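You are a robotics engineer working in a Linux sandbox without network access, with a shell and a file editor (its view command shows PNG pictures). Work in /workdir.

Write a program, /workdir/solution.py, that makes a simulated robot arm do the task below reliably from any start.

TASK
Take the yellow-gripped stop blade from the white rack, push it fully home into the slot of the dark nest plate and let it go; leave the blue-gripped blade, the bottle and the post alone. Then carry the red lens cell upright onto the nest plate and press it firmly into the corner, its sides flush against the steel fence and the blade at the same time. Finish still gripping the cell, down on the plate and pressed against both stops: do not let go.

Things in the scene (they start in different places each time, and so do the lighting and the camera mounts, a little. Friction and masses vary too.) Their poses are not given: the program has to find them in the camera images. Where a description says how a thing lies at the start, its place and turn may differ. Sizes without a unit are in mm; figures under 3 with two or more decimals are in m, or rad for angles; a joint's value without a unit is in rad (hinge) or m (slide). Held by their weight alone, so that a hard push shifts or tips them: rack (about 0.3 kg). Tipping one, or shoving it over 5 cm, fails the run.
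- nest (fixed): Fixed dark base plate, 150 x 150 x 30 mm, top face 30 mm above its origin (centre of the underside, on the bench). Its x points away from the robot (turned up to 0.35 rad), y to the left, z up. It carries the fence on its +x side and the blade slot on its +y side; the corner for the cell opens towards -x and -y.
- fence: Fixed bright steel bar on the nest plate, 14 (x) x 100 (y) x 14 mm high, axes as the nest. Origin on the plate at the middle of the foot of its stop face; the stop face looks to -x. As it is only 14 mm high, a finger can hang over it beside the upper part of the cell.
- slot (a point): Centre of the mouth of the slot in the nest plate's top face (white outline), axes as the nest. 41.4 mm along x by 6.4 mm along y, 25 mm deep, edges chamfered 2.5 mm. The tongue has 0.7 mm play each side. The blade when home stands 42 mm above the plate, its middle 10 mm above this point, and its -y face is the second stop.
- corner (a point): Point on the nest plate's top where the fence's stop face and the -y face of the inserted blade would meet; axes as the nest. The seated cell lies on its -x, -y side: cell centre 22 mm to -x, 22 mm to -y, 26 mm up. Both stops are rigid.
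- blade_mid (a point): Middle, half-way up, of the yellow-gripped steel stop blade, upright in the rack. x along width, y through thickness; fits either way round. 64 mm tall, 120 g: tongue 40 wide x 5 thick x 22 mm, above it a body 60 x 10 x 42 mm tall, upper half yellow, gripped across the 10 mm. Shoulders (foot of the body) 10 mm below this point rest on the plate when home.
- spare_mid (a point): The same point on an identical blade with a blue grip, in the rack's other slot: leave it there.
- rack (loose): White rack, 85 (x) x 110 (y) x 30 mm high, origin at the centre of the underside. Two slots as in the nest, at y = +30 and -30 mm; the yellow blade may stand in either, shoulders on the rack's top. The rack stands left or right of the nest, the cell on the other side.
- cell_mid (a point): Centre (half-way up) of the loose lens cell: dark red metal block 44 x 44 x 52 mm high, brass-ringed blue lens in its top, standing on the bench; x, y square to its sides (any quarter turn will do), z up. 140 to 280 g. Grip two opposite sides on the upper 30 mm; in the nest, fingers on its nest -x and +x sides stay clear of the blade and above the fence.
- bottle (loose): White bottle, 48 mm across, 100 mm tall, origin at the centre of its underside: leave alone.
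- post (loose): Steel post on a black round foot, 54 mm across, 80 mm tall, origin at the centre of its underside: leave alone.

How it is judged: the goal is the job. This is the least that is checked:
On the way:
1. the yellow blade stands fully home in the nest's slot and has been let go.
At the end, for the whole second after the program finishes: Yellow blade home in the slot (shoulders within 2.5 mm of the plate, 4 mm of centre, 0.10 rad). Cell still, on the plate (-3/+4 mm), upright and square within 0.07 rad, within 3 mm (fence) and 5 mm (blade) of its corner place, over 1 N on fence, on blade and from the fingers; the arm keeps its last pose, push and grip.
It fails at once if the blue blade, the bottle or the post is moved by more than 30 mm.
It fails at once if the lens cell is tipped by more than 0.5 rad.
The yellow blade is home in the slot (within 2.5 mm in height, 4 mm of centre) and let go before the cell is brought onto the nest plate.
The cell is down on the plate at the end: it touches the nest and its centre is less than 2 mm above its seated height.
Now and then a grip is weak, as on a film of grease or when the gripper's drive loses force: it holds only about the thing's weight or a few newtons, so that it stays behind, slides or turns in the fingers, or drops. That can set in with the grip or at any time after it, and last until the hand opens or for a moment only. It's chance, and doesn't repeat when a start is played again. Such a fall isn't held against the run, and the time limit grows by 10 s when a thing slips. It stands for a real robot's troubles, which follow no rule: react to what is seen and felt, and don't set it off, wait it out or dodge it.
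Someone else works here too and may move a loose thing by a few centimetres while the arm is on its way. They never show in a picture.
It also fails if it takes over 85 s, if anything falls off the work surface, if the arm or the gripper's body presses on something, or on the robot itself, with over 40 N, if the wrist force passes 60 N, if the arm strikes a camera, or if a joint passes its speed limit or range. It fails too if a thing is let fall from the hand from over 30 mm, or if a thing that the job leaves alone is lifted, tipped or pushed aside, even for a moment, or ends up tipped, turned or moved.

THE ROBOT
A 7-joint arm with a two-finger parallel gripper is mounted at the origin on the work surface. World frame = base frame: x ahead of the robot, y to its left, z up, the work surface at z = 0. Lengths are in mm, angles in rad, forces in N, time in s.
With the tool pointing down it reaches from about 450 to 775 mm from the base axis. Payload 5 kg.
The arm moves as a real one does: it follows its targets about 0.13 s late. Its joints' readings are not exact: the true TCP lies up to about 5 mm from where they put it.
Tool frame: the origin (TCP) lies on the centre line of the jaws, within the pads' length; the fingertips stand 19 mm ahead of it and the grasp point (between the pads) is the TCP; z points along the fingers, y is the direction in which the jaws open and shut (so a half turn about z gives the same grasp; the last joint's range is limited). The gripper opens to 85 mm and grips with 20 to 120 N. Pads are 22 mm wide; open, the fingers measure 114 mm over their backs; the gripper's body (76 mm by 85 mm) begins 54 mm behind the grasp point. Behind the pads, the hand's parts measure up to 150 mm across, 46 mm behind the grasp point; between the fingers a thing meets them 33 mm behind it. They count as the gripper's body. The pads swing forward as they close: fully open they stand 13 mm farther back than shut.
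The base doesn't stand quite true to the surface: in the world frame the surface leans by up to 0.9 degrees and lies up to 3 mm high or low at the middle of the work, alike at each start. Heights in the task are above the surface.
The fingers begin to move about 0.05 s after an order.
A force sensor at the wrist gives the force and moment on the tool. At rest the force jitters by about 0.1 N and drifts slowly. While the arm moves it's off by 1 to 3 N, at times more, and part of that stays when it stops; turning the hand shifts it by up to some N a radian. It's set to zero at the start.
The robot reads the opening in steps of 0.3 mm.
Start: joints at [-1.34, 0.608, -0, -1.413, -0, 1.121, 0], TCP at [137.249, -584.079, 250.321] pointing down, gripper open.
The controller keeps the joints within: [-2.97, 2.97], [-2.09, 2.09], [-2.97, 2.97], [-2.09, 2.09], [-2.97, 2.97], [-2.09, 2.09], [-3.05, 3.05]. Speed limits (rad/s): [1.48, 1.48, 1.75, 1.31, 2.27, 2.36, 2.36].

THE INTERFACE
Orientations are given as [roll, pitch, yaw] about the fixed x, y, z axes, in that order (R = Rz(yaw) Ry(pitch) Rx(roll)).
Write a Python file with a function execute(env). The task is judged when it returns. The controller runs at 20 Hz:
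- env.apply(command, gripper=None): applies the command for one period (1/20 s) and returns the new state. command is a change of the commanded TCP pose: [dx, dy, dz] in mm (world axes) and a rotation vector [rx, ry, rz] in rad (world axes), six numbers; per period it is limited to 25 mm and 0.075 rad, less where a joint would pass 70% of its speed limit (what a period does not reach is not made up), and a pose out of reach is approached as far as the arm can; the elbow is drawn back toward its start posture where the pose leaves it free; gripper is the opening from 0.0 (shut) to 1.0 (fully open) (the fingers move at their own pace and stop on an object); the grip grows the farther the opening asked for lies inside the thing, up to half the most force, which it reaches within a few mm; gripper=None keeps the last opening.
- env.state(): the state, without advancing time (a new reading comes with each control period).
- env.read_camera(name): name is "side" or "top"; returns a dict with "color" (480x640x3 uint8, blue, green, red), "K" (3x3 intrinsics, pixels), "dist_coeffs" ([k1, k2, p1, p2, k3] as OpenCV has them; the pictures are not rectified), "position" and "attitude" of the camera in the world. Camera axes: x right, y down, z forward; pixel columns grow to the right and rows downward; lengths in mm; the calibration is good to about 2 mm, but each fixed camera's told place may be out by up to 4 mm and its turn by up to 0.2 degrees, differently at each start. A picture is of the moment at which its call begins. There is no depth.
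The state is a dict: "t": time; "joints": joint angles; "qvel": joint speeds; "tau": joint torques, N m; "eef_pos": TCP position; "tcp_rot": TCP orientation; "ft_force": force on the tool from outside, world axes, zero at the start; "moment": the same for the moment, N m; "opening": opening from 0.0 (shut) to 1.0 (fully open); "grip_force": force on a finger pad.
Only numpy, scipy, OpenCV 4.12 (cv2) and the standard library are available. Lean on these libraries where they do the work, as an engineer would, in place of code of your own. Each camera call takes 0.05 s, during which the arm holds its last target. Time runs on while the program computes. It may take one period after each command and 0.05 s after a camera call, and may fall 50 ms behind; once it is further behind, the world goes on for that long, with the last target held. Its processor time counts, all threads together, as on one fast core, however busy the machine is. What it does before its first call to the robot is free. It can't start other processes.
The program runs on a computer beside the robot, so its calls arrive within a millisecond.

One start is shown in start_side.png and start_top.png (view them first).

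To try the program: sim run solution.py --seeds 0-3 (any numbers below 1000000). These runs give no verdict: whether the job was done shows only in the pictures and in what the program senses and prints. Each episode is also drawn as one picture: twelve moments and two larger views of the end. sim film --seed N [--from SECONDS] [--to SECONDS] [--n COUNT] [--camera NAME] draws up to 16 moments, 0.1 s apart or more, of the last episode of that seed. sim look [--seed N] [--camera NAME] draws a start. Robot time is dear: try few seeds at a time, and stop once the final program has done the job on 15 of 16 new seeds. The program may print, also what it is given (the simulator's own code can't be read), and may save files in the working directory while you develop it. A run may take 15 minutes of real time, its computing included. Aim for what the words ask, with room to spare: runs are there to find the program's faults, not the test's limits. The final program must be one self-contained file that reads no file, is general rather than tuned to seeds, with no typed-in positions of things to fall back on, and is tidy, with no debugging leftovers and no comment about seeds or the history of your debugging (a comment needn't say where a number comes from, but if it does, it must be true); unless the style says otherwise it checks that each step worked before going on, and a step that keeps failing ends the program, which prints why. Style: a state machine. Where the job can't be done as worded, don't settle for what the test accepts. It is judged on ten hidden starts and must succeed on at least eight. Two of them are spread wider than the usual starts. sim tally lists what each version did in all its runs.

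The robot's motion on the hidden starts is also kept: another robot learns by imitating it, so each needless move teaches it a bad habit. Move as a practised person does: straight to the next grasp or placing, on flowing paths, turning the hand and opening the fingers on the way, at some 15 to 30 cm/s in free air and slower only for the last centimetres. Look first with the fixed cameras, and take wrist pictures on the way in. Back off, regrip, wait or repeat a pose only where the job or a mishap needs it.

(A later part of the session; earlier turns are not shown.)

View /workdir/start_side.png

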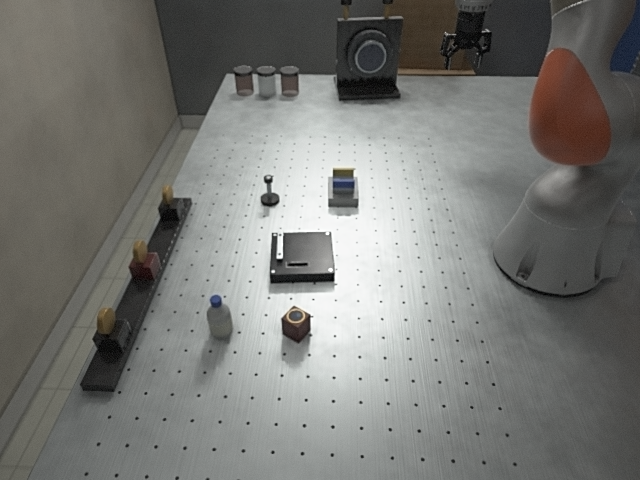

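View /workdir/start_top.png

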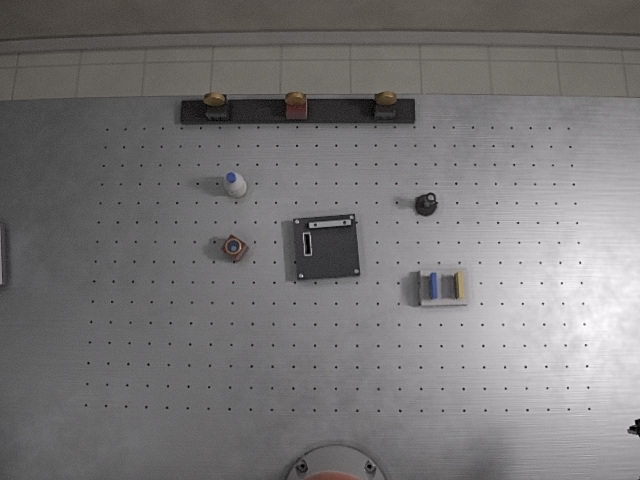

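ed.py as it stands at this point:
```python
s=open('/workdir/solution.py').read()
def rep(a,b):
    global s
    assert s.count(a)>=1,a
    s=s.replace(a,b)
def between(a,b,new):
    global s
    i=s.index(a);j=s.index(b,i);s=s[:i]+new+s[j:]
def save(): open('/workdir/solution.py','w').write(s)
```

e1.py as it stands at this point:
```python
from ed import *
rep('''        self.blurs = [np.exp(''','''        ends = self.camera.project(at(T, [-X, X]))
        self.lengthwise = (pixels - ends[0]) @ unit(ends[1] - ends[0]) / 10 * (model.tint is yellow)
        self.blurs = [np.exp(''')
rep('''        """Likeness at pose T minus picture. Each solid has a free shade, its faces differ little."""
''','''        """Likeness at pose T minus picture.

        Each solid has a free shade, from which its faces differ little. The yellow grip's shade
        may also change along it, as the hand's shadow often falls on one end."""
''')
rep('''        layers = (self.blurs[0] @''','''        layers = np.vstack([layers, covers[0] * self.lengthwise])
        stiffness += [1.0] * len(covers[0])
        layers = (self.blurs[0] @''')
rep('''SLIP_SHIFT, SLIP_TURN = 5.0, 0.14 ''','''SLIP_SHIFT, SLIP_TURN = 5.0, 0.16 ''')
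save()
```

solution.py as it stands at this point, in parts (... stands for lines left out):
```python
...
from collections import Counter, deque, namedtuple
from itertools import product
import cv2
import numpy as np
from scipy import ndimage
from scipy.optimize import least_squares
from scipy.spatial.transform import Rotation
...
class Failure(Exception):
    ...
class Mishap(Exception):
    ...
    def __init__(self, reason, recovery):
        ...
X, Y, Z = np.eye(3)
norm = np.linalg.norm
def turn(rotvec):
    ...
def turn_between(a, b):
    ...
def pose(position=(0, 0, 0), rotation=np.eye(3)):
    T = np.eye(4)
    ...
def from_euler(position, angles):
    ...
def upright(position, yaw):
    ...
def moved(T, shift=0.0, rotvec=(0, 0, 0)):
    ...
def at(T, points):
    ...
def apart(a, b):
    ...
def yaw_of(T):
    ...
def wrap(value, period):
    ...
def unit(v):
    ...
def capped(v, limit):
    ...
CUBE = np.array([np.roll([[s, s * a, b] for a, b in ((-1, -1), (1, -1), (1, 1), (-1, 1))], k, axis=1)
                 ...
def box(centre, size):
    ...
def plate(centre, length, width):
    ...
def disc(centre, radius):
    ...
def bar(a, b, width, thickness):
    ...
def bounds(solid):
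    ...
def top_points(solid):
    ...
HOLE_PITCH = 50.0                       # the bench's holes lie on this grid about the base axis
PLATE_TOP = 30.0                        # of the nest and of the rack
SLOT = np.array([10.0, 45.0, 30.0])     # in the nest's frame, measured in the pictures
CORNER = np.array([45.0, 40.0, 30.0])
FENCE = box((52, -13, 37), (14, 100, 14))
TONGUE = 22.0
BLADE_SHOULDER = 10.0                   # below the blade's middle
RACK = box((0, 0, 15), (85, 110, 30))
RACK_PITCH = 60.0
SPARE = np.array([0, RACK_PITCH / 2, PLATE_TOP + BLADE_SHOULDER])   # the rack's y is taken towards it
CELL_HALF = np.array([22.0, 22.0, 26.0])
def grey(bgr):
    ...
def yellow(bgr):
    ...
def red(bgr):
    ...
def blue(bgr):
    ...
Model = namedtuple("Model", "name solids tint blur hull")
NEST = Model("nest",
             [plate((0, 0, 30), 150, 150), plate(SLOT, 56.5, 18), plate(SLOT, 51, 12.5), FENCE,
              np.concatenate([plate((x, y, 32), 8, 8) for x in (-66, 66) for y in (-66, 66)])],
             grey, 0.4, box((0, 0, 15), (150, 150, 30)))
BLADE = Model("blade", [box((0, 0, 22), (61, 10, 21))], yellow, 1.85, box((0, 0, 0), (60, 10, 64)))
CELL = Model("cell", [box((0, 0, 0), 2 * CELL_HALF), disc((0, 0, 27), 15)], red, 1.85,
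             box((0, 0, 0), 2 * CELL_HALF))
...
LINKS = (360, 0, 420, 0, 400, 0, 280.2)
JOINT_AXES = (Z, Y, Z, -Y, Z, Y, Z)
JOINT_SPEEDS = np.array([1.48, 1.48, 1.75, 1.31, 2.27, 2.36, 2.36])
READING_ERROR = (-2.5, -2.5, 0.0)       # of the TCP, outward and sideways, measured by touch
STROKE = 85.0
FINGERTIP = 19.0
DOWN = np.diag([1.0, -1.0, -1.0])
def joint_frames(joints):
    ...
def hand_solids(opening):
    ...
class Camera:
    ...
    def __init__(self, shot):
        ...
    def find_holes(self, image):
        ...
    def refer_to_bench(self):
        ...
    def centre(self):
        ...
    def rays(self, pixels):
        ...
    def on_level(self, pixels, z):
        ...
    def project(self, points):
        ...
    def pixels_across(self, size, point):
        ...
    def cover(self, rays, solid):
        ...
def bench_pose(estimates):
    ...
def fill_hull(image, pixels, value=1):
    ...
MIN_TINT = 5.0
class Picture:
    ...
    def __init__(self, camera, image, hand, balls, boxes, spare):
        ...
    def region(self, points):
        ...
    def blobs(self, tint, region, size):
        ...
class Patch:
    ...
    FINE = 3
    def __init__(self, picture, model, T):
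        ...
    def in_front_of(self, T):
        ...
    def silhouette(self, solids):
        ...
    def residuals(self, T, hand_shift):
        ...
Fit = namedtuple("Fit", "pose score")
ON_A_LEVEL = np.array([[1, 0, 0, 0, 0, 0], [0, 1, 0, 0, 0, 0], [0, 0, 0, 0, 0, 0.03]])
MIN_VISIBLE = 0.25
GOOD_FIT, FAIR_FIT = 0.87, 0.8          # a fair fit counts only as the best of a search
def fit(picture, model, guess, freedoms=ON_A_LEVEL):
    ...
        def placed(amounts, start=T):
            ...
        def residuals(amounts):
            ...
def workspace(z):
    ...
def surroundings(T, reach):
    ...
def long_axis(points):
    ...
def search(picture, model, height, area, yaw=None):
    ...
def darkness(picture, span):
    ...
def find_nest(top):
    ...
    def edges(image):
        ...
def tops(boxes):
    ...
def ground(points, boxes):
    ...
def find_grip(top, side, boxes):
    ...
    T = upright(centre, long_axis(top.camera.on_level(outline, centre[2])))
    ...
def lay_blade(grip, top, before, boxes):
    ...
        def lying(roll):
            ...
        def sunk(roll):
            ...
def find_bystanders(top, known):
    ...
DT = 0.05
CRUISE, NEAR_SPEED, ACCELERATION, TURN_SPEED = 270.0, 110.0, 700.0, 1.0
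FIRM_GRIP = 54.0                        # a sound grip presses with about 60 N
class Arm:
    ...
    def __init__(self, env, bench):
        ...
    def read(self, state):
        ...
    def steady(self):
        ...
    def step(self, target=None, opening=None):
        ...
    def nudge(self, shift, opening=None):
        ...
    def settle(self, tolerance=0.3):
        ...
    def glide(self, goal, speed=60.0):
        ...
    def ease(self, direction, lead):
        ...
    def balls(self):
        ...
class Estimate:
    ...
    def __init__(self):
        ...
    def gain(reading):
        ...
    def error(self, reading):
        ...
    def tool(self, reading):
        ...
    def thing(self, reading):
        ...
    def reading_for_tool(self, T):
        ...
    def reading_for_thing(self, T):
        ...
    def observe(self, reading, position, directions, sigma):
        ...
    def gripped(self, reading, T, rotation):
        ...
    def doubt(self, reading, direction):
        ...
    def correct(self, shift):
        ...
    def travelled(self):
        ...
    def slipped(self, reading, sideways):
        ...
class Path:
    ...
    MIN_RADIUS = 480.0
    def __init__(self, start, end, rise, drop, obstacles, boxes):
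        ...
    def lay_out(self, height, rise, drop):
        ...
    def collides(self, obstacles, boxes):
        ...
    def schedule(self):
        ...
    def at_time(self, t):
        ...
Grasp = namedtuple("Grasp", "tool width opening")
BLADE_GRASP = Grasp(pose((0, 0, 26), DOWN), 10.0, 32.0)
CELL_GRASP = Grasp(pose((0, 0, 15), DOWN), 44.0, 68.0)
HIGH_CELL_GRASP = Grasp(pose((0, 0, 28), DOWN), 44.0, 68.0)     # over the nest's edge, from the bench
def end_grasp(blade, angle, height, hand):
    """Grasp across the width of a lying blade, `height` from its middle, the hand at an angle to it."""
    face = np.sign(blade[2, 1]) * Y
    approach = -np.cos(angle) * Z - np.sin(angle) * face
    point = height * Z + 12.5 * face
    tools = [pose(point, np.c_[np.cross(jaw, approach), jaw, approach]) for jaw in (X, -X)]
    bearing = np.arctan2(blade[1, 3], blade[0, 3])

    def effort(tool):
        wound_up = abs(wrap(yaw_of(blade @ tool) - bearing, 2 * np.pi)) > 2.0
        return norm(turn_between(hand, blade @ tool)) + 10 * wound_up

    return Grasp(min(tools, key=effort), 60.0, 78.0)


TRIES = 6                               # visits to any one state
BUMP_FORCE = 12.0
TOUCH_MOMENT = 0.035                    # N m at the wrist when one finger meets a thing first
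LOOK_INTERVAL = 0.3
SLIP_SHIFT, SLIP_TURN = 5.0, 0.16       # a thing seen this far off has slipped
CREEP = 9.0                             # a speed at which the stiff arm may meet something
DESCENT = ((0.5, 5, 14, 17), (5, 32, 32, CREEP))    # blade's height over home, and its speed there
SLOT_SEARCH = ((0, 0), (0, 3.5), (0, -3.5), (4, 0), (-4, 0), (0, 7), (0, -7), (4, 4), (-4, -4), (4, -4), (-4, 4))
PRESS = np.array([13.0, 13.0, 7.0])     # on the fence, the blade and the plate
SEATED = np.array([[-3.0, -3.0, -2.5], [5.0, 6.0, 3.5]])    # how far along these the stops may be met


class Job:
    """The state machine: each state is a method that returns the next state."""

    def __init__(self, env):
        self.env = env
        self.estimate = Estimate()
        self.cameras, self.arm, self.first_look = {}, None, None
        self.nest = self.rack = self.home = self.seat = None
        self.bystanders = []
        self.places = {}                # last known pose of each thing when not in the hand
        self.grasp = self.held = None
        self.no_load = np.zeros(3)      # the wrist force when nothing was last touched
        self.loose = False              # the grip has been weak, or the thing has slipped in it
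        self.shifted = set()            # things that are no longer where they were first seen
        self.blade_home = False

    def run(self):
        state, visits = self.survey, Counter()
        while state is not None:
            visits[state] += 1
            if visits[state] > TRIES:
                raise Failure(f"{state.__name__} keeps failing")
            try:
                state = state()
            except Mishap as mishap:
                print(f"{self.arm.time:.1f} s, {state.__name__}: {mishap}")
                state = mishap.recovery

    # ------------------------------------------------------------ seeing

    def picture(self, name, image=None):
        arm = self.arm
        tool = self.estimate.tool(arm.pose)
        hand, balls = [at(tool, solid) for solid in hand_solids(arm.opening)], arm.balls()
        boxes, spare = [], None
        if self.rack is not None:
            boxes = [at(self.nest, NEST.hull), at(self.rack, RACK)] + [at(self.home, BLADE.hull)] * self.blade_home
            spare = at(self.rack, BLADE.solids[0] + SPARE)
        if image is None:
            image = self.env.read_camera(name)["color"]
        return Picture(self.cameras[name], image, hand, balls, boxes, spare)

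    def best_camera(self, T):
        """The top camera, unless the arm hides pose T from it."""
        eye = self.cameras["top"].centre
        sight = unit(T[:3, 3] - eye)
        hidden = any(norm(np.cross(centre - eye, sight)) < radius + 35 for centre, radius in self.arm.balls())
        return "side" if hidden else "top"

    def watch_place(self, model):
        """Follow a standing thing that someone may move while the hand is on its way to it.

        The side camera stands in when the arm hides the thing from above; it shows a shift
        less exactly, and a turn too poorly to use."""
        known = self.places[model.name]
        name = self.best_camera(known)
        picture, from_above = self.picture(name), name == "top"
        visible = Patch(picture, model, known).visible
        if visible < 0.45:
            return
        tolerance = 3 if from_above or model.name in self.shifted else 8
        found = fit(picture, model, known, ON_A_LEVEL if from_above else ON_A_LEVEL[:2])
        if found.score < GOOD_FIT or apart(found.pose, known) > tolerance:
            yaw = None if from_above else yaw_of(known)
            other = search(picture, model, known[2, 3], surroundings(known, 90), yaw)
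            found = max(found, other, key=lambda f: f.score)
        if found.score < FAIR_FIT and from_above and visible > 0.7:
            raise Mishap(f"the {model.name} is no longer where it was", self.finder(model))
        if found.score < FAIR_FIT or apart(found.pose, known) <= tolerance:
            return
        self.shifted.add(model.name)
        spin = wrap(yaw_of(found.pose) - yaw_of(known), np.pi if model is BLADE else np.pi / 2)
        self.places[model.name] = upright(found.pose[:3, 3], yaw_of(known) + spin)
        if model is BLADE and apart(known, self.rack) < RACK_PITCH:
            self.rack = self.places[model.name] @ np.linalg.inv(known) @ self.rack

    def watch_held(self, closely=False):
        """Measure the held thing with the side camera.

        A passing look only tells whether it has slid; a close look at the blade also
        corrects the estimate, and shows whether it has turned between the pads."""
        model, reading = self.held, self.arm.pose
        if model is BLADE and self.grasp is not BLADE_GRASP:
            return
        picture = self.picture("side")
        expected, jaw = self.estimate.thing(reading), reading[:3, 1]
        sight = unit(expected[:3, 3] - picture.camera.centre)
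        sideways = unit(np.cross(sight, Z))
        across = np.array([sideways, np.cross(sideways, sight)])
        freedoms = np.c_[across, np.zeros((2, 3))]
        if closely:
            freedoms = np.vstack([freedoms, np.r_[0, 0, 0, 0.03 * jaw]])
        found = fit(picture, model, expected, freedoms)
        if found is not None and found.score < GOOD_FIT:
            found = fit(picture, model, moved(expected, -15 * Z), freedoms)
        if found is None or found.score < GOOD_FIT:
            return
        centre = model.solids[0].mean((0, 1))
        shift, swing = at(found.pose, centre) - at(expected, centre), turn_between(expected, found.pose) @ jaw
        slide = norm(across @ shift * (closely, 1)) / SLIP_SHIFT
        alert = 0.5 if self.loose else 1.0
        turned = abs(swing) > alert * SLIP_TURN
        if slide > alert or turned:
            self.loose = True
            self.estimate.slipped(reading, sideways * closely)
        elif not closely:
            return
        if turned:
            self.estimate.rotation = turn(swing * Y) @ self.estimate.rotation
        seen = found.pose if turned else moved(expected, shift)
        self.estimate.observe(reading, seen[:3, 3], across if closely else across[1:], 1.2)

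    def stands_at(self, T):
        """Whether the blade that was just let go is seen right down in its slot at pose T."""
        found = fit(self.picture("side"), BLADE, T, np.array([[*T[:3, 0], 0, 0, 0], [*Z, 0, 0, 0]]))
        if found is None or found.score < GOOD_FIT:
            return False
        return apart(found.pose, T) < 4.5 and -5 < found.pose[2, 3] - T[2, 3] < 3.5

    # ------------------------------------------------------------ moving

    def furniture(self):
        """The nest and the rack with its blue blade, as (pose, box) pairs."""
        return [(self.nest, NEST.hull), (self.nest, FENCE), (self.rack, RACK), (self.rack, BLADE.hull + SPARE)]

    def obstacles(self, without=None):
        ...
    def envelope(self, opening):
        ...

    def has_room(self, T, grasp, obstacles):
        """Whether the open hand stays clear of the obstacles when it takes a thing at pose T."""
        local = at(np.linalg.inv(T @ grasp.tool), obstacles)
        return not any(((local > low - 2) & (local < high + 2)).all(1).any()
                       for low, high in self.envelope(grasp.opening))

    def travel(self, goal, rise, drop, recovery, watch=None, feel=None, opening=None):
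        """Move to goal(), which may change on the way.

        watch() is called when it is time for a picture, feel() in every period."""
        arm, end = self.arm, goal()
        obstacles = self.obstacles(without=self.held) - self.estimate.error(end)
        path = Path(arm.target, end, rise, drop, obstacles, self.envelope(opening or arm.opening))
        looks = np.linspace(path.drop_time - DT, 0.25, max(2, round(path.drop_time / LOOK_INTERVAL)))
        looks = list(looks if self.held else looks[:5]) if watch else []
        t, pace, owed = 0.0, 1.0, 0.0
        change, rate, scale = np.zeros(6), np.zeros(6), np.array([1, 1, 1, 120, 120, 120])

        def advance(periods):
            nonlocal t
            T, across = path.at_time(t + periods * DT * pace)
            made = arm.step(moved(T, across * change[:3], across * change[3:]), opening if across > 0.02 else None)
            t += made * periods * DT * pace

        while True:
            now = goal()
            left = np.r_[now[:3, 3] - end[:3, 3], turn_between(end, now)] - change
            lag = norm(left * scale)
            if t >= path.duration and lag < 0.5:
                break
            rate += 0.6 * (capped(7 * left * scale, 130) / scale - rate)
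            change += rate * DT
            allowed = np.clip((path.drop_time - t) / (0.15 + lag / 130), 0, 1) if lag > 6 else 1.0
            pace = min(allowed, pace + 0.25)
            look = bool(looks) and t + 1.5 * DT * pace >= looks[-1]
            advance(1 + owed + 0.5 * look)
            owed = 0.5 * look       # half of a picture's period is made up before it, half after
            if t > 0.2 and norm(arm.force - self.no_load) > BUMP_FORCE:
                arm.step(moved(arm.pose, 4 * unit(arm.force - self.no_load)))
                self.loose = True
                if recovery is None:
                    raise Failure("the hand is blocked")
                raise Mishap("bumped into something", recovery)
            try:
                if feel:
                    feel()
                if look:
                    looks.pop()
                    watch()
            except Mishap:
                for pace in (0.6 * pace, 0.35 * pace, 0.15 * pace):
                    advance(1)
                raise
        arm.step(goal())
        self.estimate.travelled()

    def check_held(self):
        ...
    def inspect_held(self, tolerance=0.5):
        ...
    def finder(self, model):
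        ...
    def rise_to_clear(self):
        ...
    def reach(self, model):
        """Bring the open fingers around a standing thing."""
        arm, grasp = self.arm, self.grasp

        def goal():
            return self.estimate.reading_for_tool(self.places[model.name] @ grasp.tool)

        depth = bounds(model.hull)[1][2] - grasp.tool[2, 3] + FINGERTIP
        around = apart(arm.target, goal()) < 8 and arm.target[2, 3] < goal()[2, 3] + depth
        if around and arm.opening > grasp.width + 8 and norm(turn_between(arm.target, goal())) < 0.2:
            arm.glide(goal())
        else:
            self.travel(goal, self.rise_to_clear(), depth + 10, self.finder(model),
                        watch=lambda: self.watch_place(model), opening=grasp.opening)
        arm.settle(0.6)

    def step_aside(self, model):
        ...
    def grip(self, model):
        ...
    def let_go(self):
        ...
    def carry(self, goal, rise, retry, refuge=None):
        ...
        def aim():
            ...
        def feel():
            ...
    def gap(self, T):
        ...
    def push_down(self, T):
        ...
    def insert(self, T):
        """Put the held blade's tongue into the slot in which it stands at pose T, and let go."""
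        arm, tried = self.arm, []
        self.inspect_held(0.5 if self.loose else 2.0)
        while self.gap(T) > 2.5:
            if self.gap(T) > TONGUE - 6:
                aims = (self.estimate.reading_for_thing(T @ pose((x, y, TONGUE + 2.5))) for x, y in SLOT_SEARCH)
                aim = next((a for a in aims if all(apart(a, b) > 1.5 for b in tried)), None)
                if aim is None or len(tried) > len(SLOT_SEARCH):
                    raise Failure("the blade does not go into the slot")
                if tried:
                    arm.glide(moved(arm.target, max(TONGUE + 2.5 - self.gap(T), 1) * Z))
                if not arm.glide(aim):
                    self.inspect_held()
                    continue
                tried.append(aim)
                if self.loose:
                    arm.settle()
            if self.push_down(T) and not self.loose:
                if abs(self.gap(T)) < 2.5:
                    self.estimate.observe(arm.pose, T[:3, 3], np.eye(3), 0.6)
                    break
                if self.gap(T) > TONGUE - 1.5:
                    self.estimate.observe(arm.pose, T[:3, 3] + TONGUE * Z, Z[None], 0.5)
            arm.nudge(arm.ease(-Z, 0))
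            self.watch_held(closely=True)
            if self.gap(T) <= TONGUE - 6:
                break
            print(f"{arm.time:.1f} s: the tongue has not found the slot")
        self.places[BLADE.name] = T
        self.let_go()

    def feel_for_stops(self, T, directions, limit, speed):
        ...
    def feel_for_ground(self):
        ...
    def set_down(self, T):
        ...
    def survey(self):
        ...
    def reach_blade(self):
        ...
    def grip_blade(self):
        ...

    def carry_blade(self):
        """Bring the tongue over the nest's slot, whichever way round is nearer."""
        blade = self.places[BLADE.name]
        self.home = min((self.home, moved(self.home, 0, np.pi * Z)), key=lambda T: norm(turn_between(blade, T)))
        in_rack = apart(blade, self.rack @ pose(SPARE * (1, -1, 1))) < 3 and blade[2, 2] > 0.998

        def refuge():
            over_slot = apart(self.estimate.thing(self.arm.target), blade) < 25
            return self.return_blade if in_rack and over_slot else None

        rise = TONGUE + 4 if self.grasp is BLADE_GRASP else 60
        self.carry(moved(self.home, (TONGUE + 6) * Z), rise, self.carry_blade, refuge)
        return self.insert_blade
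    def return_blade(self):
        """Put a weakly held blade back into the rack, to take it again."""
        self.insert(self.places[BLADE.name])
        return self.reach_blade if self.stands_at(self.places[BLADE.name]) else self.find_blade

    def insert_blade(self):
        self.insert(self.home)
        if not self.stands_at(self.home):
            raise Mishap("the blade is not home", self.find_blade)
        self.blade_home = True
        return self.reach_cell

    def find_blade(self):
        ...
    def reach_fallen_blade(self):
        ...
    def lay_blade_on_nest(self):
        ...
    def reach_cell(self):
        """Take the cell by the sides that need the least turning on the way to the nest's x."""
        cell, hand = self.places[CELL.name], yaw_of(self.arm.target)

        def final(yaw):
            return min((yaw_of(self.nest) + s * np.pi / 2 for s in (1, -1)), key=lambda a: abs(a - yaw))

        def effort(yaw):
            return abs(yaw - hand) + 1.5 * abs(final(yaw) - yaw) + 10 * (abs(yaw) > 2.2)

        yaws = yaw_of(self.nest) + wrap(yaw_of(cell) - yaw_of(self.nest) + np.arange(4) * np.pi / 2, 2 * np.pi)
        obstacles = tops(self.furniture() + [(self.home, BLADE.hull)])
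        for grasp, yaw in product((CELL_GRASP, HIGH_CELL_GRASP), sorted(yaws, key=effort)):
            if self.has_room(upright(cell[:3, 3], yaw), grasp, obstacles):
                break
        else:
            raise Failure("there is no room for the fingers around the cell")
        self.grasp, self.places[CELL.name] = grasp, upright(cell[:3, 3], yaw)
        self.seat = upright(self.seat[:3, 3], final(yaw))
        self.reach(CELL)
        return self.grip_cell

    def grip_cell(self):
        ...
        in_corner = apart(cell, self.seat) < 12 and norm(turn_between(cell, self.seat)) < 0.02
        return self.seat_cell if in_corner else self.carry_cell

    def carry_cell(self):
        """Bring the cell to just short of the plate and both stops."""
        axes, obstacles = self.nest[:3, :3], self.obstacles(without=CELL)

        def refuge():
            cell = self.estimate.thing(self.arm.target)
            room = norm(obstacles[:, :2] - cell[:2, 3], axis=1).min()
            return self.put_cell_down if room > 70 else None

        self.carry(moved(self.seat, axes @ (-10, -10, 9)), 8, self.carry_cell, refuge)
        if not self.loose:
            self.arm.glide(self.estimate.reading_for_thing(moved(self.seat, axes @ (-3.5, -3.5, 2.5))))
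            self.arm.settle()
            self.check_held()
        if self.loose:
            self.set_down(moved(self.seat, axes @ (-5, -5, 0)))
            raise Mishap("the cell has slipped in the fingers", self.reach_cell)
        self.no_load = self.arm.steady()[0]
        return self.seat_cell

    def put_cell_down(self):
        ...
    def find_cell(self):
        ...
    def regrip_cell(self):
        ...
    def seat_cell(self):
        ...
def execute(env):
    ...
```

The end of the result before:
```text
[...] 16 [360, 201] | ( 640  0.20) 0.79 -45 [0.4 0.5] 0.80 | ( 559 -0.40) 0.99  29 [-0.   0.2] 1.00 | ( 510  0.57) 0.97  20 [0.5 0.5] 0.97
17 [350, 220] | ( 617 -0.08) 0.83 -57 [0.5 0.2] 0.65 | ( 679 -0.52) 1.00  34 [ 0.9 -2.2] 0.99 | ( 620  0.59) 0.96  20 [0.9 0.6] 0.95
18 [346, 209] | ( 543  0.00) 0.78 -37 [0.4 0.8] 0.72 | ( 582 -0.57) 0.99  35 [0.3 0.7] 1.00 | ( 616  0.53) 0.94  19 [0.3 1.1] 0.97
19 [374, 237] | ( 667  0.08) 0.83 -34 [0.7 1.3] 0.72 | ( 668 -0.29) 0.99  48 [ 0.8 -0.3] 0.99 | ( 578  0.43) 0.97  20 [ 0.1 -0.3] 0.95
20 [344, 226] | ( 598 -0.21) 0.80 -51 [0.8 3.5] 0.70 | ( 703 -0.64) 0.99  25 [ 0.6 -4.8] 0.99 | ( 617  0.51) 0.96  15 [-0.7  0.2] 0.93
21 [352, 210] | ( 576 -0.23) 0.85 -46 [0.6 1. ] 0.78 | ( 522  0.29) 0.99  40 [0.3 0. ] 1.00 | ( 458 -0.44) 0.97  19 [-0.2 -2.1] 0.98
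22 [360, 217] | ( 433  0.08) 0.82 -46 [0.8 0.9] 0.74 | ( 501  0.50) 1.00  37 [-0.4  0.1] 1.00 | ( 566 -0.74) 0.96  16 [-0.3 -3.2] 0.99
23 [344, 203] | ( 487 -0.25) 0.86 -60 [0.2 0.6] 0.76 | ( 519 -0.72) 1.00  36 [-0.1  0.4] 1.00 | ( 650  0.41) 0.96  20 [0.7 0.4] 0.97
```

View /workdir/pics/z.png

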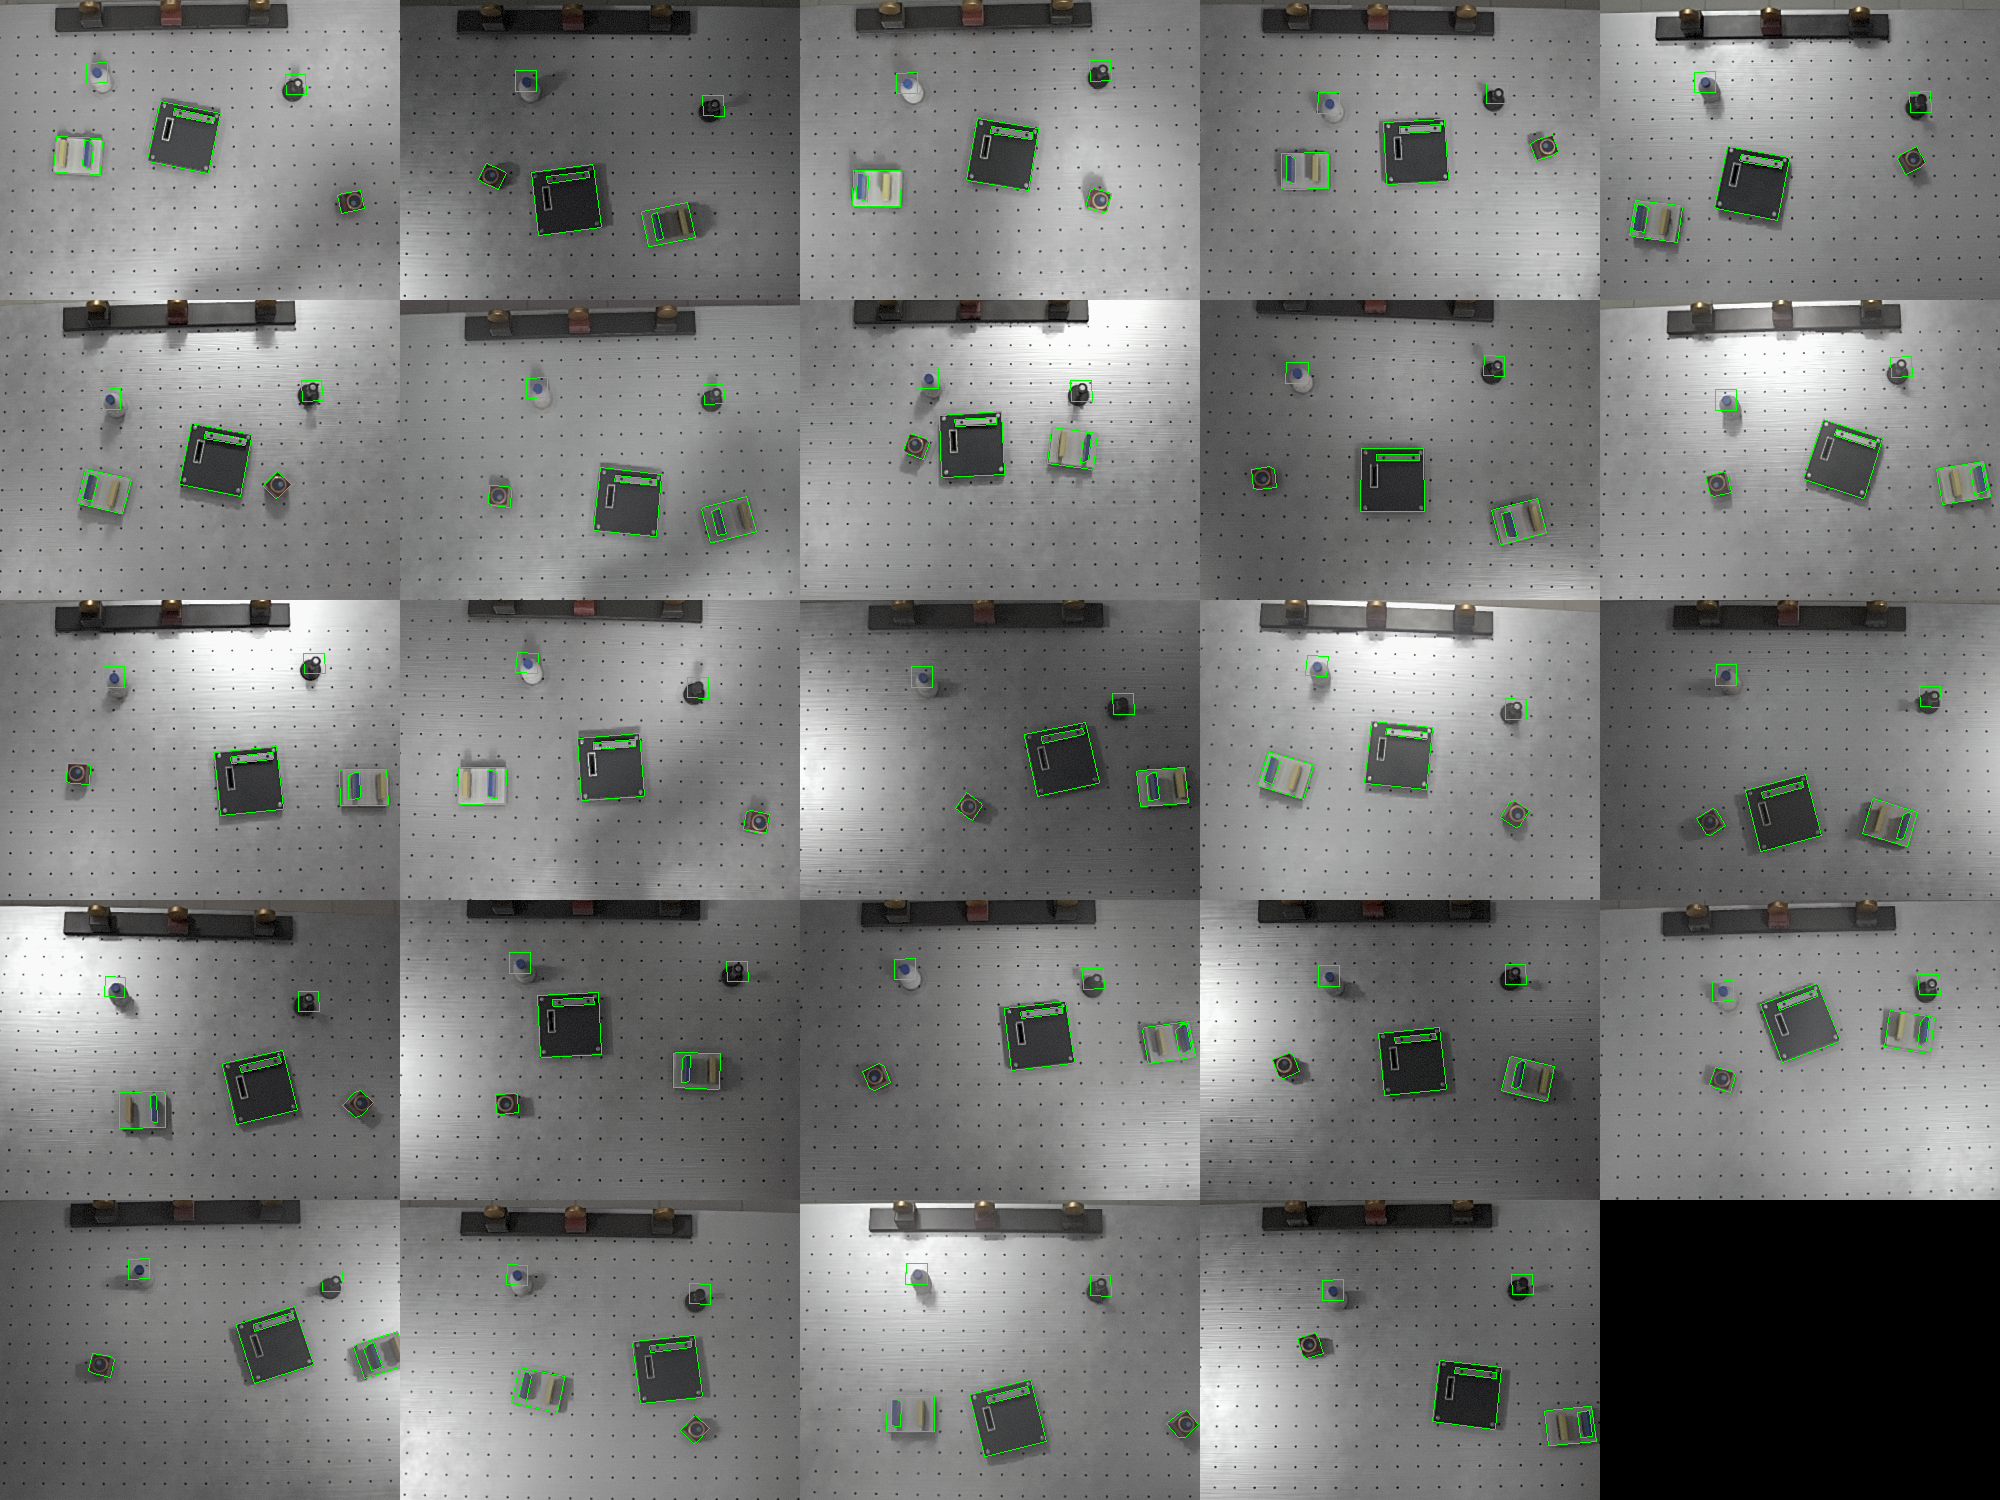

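```bash
cd /workdir && python3 - <<'E'
import glob,pickle,cv2,numpy as np
fs={f:cv2.imread(f) for f in glob.glob('pics/film_*_2[0-2][0-9].png')}
for i,f in enumerate(sorted(glob.glob('data/g_*'))):
    if i in (5,7,14,21,22,23):
        im=cv2.resize(pickle.load(open(f,'rb'))['top'][0]['color'],(600,450)).astype(float)
        print(i,min(fs,key=lambda k:np.abs(fs[k][-450:,:600]-im).mean()))
E
```

```text
Traceback (most recent call last):
  File "<stdin>", line 6, in <module>
ValueError: min() iterable argument is empty
```

```bash
cd /workdir && ls -t pics | head -8; ls -l --time-style=full-iso data/g_* | awk '{print $7}' | tr '\n' ' '; for s in 205 207 214 222; do sim look --seed $s --camera top; done
```

```text
z.png
film_56_103.png
film_56_102.png
z1.png
film_54_103.png
film_54_102.png
film_52_103.png
film_52_102.png
08:30:54.163064126 08:30:54.183399645 08:30:54.208630003 08:30:54.338350735 08:30:57.326177427 08:30:57.439307162 08:30:57.659226387 08:30:57.791307175 08:31:00.277332871 08:31:00.774393792 08:31:00.878083676 08:31:01.315610609 08:31:03.423307380 08:31:04.175904989 08:31:04.295584662 08:31:04.650423161 08:31:06.693415509 08:31:07.259543555 08:31:07.277728804 08:31:07.942272505 08:31:09.920488567 08:31:10.297692454 08:31:10.305511504 08:31:10.969596654 picture: /workdir/pics/look_2.png
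picture: /workdir/pics/look_3.png
picture: /workdir/pics/look_4.png
picture: /workdir/pics/look_5.png
```

```bash
cd /workdir && for s in 204 206 212 213 215 220 221 223; do sim look --seed $s --camera top >/dev/null; done; python3 - <<'E'
import glob,pickle,cv2,numpy as np
seeds=[205,207,214,222,204,206,212,213,215,220,221,223]
L={s:cv2.resize(cv2.imread('pics/look_%d.png'%(i+2)),(160,120),interpolation=cv2.INTER_AREA).astype(float) for i,s in enumerate(seeds)}
for i,f in enumerate(sorted(glob.glob('data/g_*'))):
    if i in (5,7,14,21,22,23):
        im=cv2.resize(pickle.load(open(f,'rb'))['top'][0]['color'],(160,120),interpolation=cv2.INTER_AREA).astype(float)
        print(i,min((round(np.abs(L[k]-im).mean(),1),k) for k in L))
E
```

```text
5 (np.float64(0.0), 205)
7 (np.float64(0.0), 207)
14 (np.float64(0.0), 214)
21 (np.float64(0.0), 221)
22 (np.float64(0.0), 222)
23 (np.float64(0.0), 223)
```

```bash
cd /workdir && sim run dev.py --seeds 205,207,214,222
```

```text
seed 205: ran (19.43 s, 0.18 s of it while the program computed)
  peaks (forces smoothed over 0.04 s; joint_speed as a share of its limit): {'wrist_N': 21.45, 'joint_speed': 0.53}; upsets: ['cell was moved 21 mm at 2.2 s']
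  printed:
    survey@0.0 reach_blade@0.1 grip_blade@4.8 carry_blade@5.6 insert_blade@7.3 reach_cell@9.8 grip_cell@12.2 carry_cell@13.2 seat_cell@15.2
    est [ 0.17 -0.05 -0.12 -2.32 -2.52 -0.07 -0.13  0.   15.16]
    after [12.27 12.82  7.49] [12.27 12.53  6.88] [12.17 12.51  6.59] [12.13 12.47  6.4 ] grip True cell-seat [ 0.93  0.87 -0.22]
    REC /workdir/data/r_1799224335692487666.pkl
seed 207: ran (18.27 s, 0.17 s of it while the program computed)
  peaks (forces smoothed over 0.04 s; joint_speed as a share of its limit): {'wrist_N': 20.22, 'joint_speed': 0.45}; upsets: ['cell was moved 16 mm at 5.3 s']
  printed:
    survey@0.0 reach_blade@0.1 grip_blade@3.6 carry_blade@4.5 insert_blade@6.2 reach_cell@8.7 grip_cell@11.1 carry_cell@11.9 seat_cell@14.0
    est [ 0.02  0.03  0.01 -2.6  -2.57 -0.07 -0.07 -0.   15.16]
    after [12.5  12.86  7.79] [12.12 12.64  6.99] [12.   12.64  7.  ] [11.94 12.63  6.77] grip True cell-seat [ 0.41  1.46 -0.13]
    REC /workdir/data/r_1799224327753424759.pkl
seed 214: ran (18.33 s, 0.18 s of it while the program computed)
  peaks (forces smoothed over 0.04 s; joint_speed as a share of its limit): {'wrist_N': 33.2, 'joint_speed': 0.47}; upsets: ['cell was moved 24 mm at 5.4 s']
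  printed:
    survey@0.0 reach_blade@0.1 grip_blade@3.3 carry_blade@4.1 insert_blade@6.0 reach_cell@8.4 grip_cell@10.9 carry_cell@11.8 seat_cell@13.9
    est [-0.15 -0.13 -0.03 -2.57 -2.41 -0.07  0.01  0.   15.18]
    after [12.46 12.87  8.01] [12.36 12.97  8.15] [12.2  13.08  7.87] [12.13 12.97  8.19] grip True cell-seat [ 0.02  1.51 -0.21]
    REC /workdir/data/r_1799224327258460039.pkl
seed 222: ran (20.59 s, 0.24 s of it while the program computed)
  peaks (forces smoothed over 0.04 s; joint_speed as a share of its limit): {'wrist_N': 26.93, 'joint_speed': 0.48}; upsets: ['cell was moved 31 mm at 1.8 s']
  printed:
    survey@0.0 reach_blade@0.1 grip_blade@4.7 carry_blade@5.6 insert_blade@7.0 reach_cell@9.6 grip_cell@12.7 carry_cell@13.4 seat_cell@16.4
    est [-0.05  0.07  0.11 -2.66 -2.39 -0.07 -0.21  0.   15.2 ]
    after [12.   13.16  7.38] [12.43 14.03  8.03] [12.45 14.18  8.38] [12.54 14.22  8.44] grip True cell-seat [ 0.04  1.41 -0.82]
    REC /workdir/data/r_1799224337258460793.pkl
seed 205 drawn, picture: /workdir/pics/film_84_205.png
seed 207 drawn, picture: /workdir/pics/film_84_207.png
seed 214 drawn, picture: /workdir/pics/film_84_214.png
seed 222 drawn, picture: /workdir/pics/film_84_222.png
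4 run
```

```bash
cd /workdir && cat > t17.py <<'E'
import sys,pickle,glob,numpy as np,cv2
from scipy.spatial.transform import Rotation as R
rows=[]
for a in sys.argv[1:]:
    log,pics,ex=pickle.load(open(glob.glob('data/r_*'+a+'*')[0],'rb'))
    t=np.array([l[3]['t'] for l in log]);p=np.array([l[3]['eef_pos'] for l in log]);o=np.array([l[3]['opening'] for l in log]);yaw=np.unwrap([l[3]['tcp_rot'][2] for l in log])
    v=np.r_[0,np.linalg.norm(np.diff(p,axis=0),axis=1)/np.diff(t)]
    im=np.full((340,1800,3),255,np.uint8)
    def pl(x,y,c): cv2.polylines(im,[np.c_[x,y].astype(np.int32)],False,c,1,cv2.LINE_AA)
    for y in range(0,301,100): cv2.line(im,(0,330-y),(1000,330-y),(220,220,220))
    for s in range(22): cv2.line(im,(s*45,0),(s*45,340),(235,235,235))
    pl(t*45,330-v,(0,0,0));pl(t*45,330-p[:,2],(0,0,255));pl(t*45,330-o*85,(0,160,0));pl(t*45,170-yaw*50,(255,0,0))
    pl(1220-p[:,1]/3,330-p[:,0]/2.4,(0,0,0));pl(1620-p[:,1]/3,330-p[:,2],(0,0,255))
    rows.append(im)
cv2.imwrite('pics/z.png',np.vstack(rows))
E
python3 t17.py 4335692 4327753 4327258 4337258
```

View /workdir/pics/z.png

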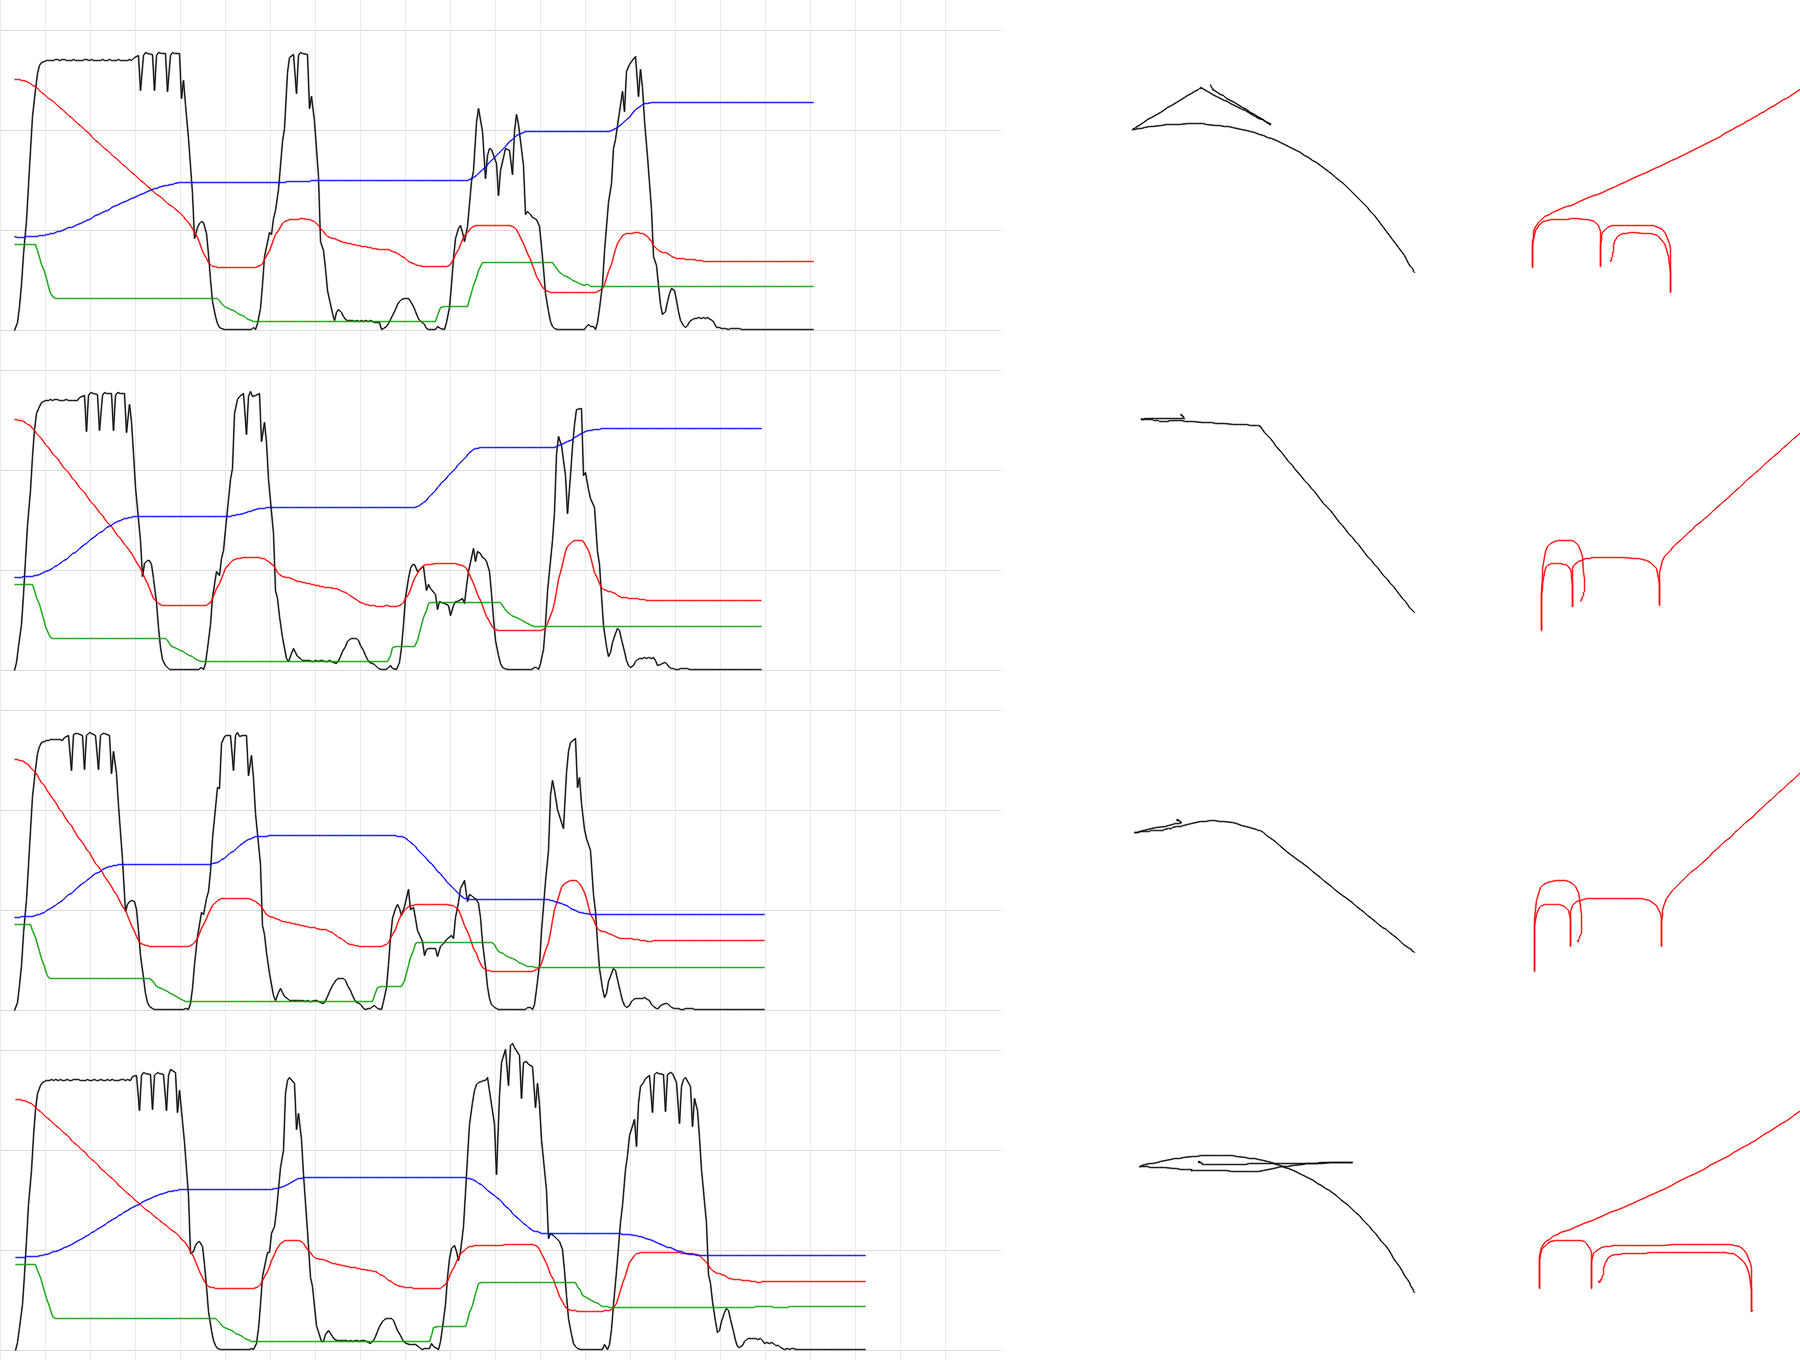

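```bash
cd /workdir && cat > e1.py <<'E'
from ed import *
between('''    def stands_at(''','''    # ------------------------------------------------------------ moving''','''    def stands_at(self, T, felt):
        """Whether the blade that was just let go stands right down in its slot at pose T.

        What was felt decides only if the picture does not show the blade."""
        picture, freedoms = self.picture("side"), np.array([[*T[:3, 0], 0, 0, 0], [*Z, 0, 0, 0]])
        for lift in (0, 15):
            found = fit(picture, BLADE, moved(T, lift * Z), freedoms)
            if found is not None and found.score >= GOOD_FIT:
                return apart(found.pose, T) < 4.5 and -5 < found.pose[2, 3] - T[2, 3] < 3.5
        return felt

''')
rep('''        """Put the held blade's tongue into the slot in which it stands at pose T, and let go."""
        arm, tried = self.arm, []
''','''        """Put the held blade into the slot in which it stands at pose T, and let go.

        Tells whether it then stands right down in the slot."""
        arm, tried, felt = self.arm, [], False
''')
rep('''                if abs(self.gap(T)) < 2.5:
                    self.estimate.observe(arm.pose, T[:3, 3], np.eye(3), 0.6)
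''','''                felt = abs(self.gap(T)) < 2.5
                if felt:
                    self.estimate.observe(arm.pose, T[:3, 3], np.eye(3), 0.6)
''')
rep('''        self.places[BLADE.name] = T
        self.let_go()
''','''        self.places[BLADE.name] = T
        self.let_go()
        return self.stands_at(T, felt)
''')
rep('''        self.insert(self.places[BLADE.name])
        return self.reach_blade if self.stands_at(self.places[BLADE.name]) else self.find_blade
''','''        return self.reach_blade if self.insert(self.places[BLADE.name]) else self.find_blade
''')
rep('''        self.insert(self.home)
        if not self.stands_at(self.home):
''','''        if not self.insert(self.home):
''')
rep('''    def travel(self, goal,''','''    def can_take_cell(self, T, grasp):
        return self.has_room(T, grasp, tops(self.furniture() + [(self.home, BLADE.hull)]))

    def travel(self, goal,''')
rep('''        obstacles = tops(self.furniture() + [(self.home, BLADE.hull)])
        for grasp, yaw''','''        for grasp, yaw''')
rep('''if self.has_room(upright(cell[:3, 3], yaw), grasp, obstacles):''','''if self.can_take_cell(upright(cell[:3, 3], yaw), grasp):''')
rep('''        depth = bounds(model.hull)[1][2]''','''        def watch():
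            self.watch_place(model)
            if model is CELL and not self.can_take_cell(self.places[CELL.name], grasp):
                raise Mishap("the cell has been moved too close to something for this grasp", self.reach_cell)

        depth = bounds(model.hull)[1][2]''')
rep('''            self.travel(goal, self.rise_to_clear(), depth + 10, self.finder(model),
                        watch=lambda: self.watch_place(model), opening=grasp.opening)
''','''            self.travel(goal, self.rise_to_clear(), depth + 10, self.finder(model), watch, opening=grasp.opening)
''')
between('''        def refuge():
            cell = self.estimate''','''        if not self.loose:
            self.arm.glide''','''        def room():
            return norm(obstacles[:, :2] - self.estimate.thing(self.arm.target)[:2, 3], axis=1).min()

        rise = max(8, self.seat[2, 3] + 5 - self.estimate.thing(self.arm.target)[2, 3]) if room() < 45 else 8
        self.carry(moved(self.seat, axes @ (-10, -10, 9)), rise, self.carry_cell,
                   refuge=lambda: self.put_cell_down if room() > 70 else None)
''')
save()
E
python3 e1.py; awk 'length>118{print FILENAME":"NR": "length}' solution.py; sim run solution.py --seeds 300-303
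```

```text
seed 300: ran (16.73 s, 0.18 s of it while the program computed)
  peaks (forces smoothed over 0.04 s; joint_speed as a share of its limit): {'wrist_N': 21.95, 'joint_speed': 0.51}; upsets: ['cell was moved 15 mm at 5.4 s']
  printed:
    Done: the blade is home and the cell is pressed into the corner
seed 301: ran (18.92 s, 0.17 s of it while the program computed)
  peaks (forces smoothed over 0.04 s; joint_speed as a share of its limit): {'wrist_N': 21.97, 'joint_speed': 0.47}; upsets: ['cell was moved 23 mm at 5.1 s']
  printed:
    13.6 s, carry_cell: the cell has slipped in the fingers
    15.0 s, seat_cell: the cell gives way in the fingers
    Done: the blade is home and the cell is pressed into the corner
seed 302: ran (22.28 s, 0.18 s of it while the program computed)
  peaks (forces smoothed over 0.04 s; joint_speed as a share of its limit): {'wrist_N': 20.66, 'joint_speed': 0.56}; upsets: ['cell was moved 35 mm at 11.0 s']
  printed:
    18.1 s, seat_cell: the cell gives way in the fingers
    Done: the blade is home and the cell is pressed into the corner
seed 303: ran (18.13 s, 0.18 s of it while the program computed)
  peaks (forces smoothed over 0.04 s; joint_speed as a share of its limit): {'wrist_N': 21.09, 'joint_speed': 0.53}
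  printed:
    Done: the blade is home and the cell is pressed into the corner
seed 300 drawn, picture: /workdir/pics/film_88_300.png
seed 301 drawn, picture: /workdir/pics/film_88_301.png
seed 302 drawn, picture: /workdir/pics/film_88_302.png
seed 303 drawn, picture: /workdir/pics/film_88_303.png
4 run
```

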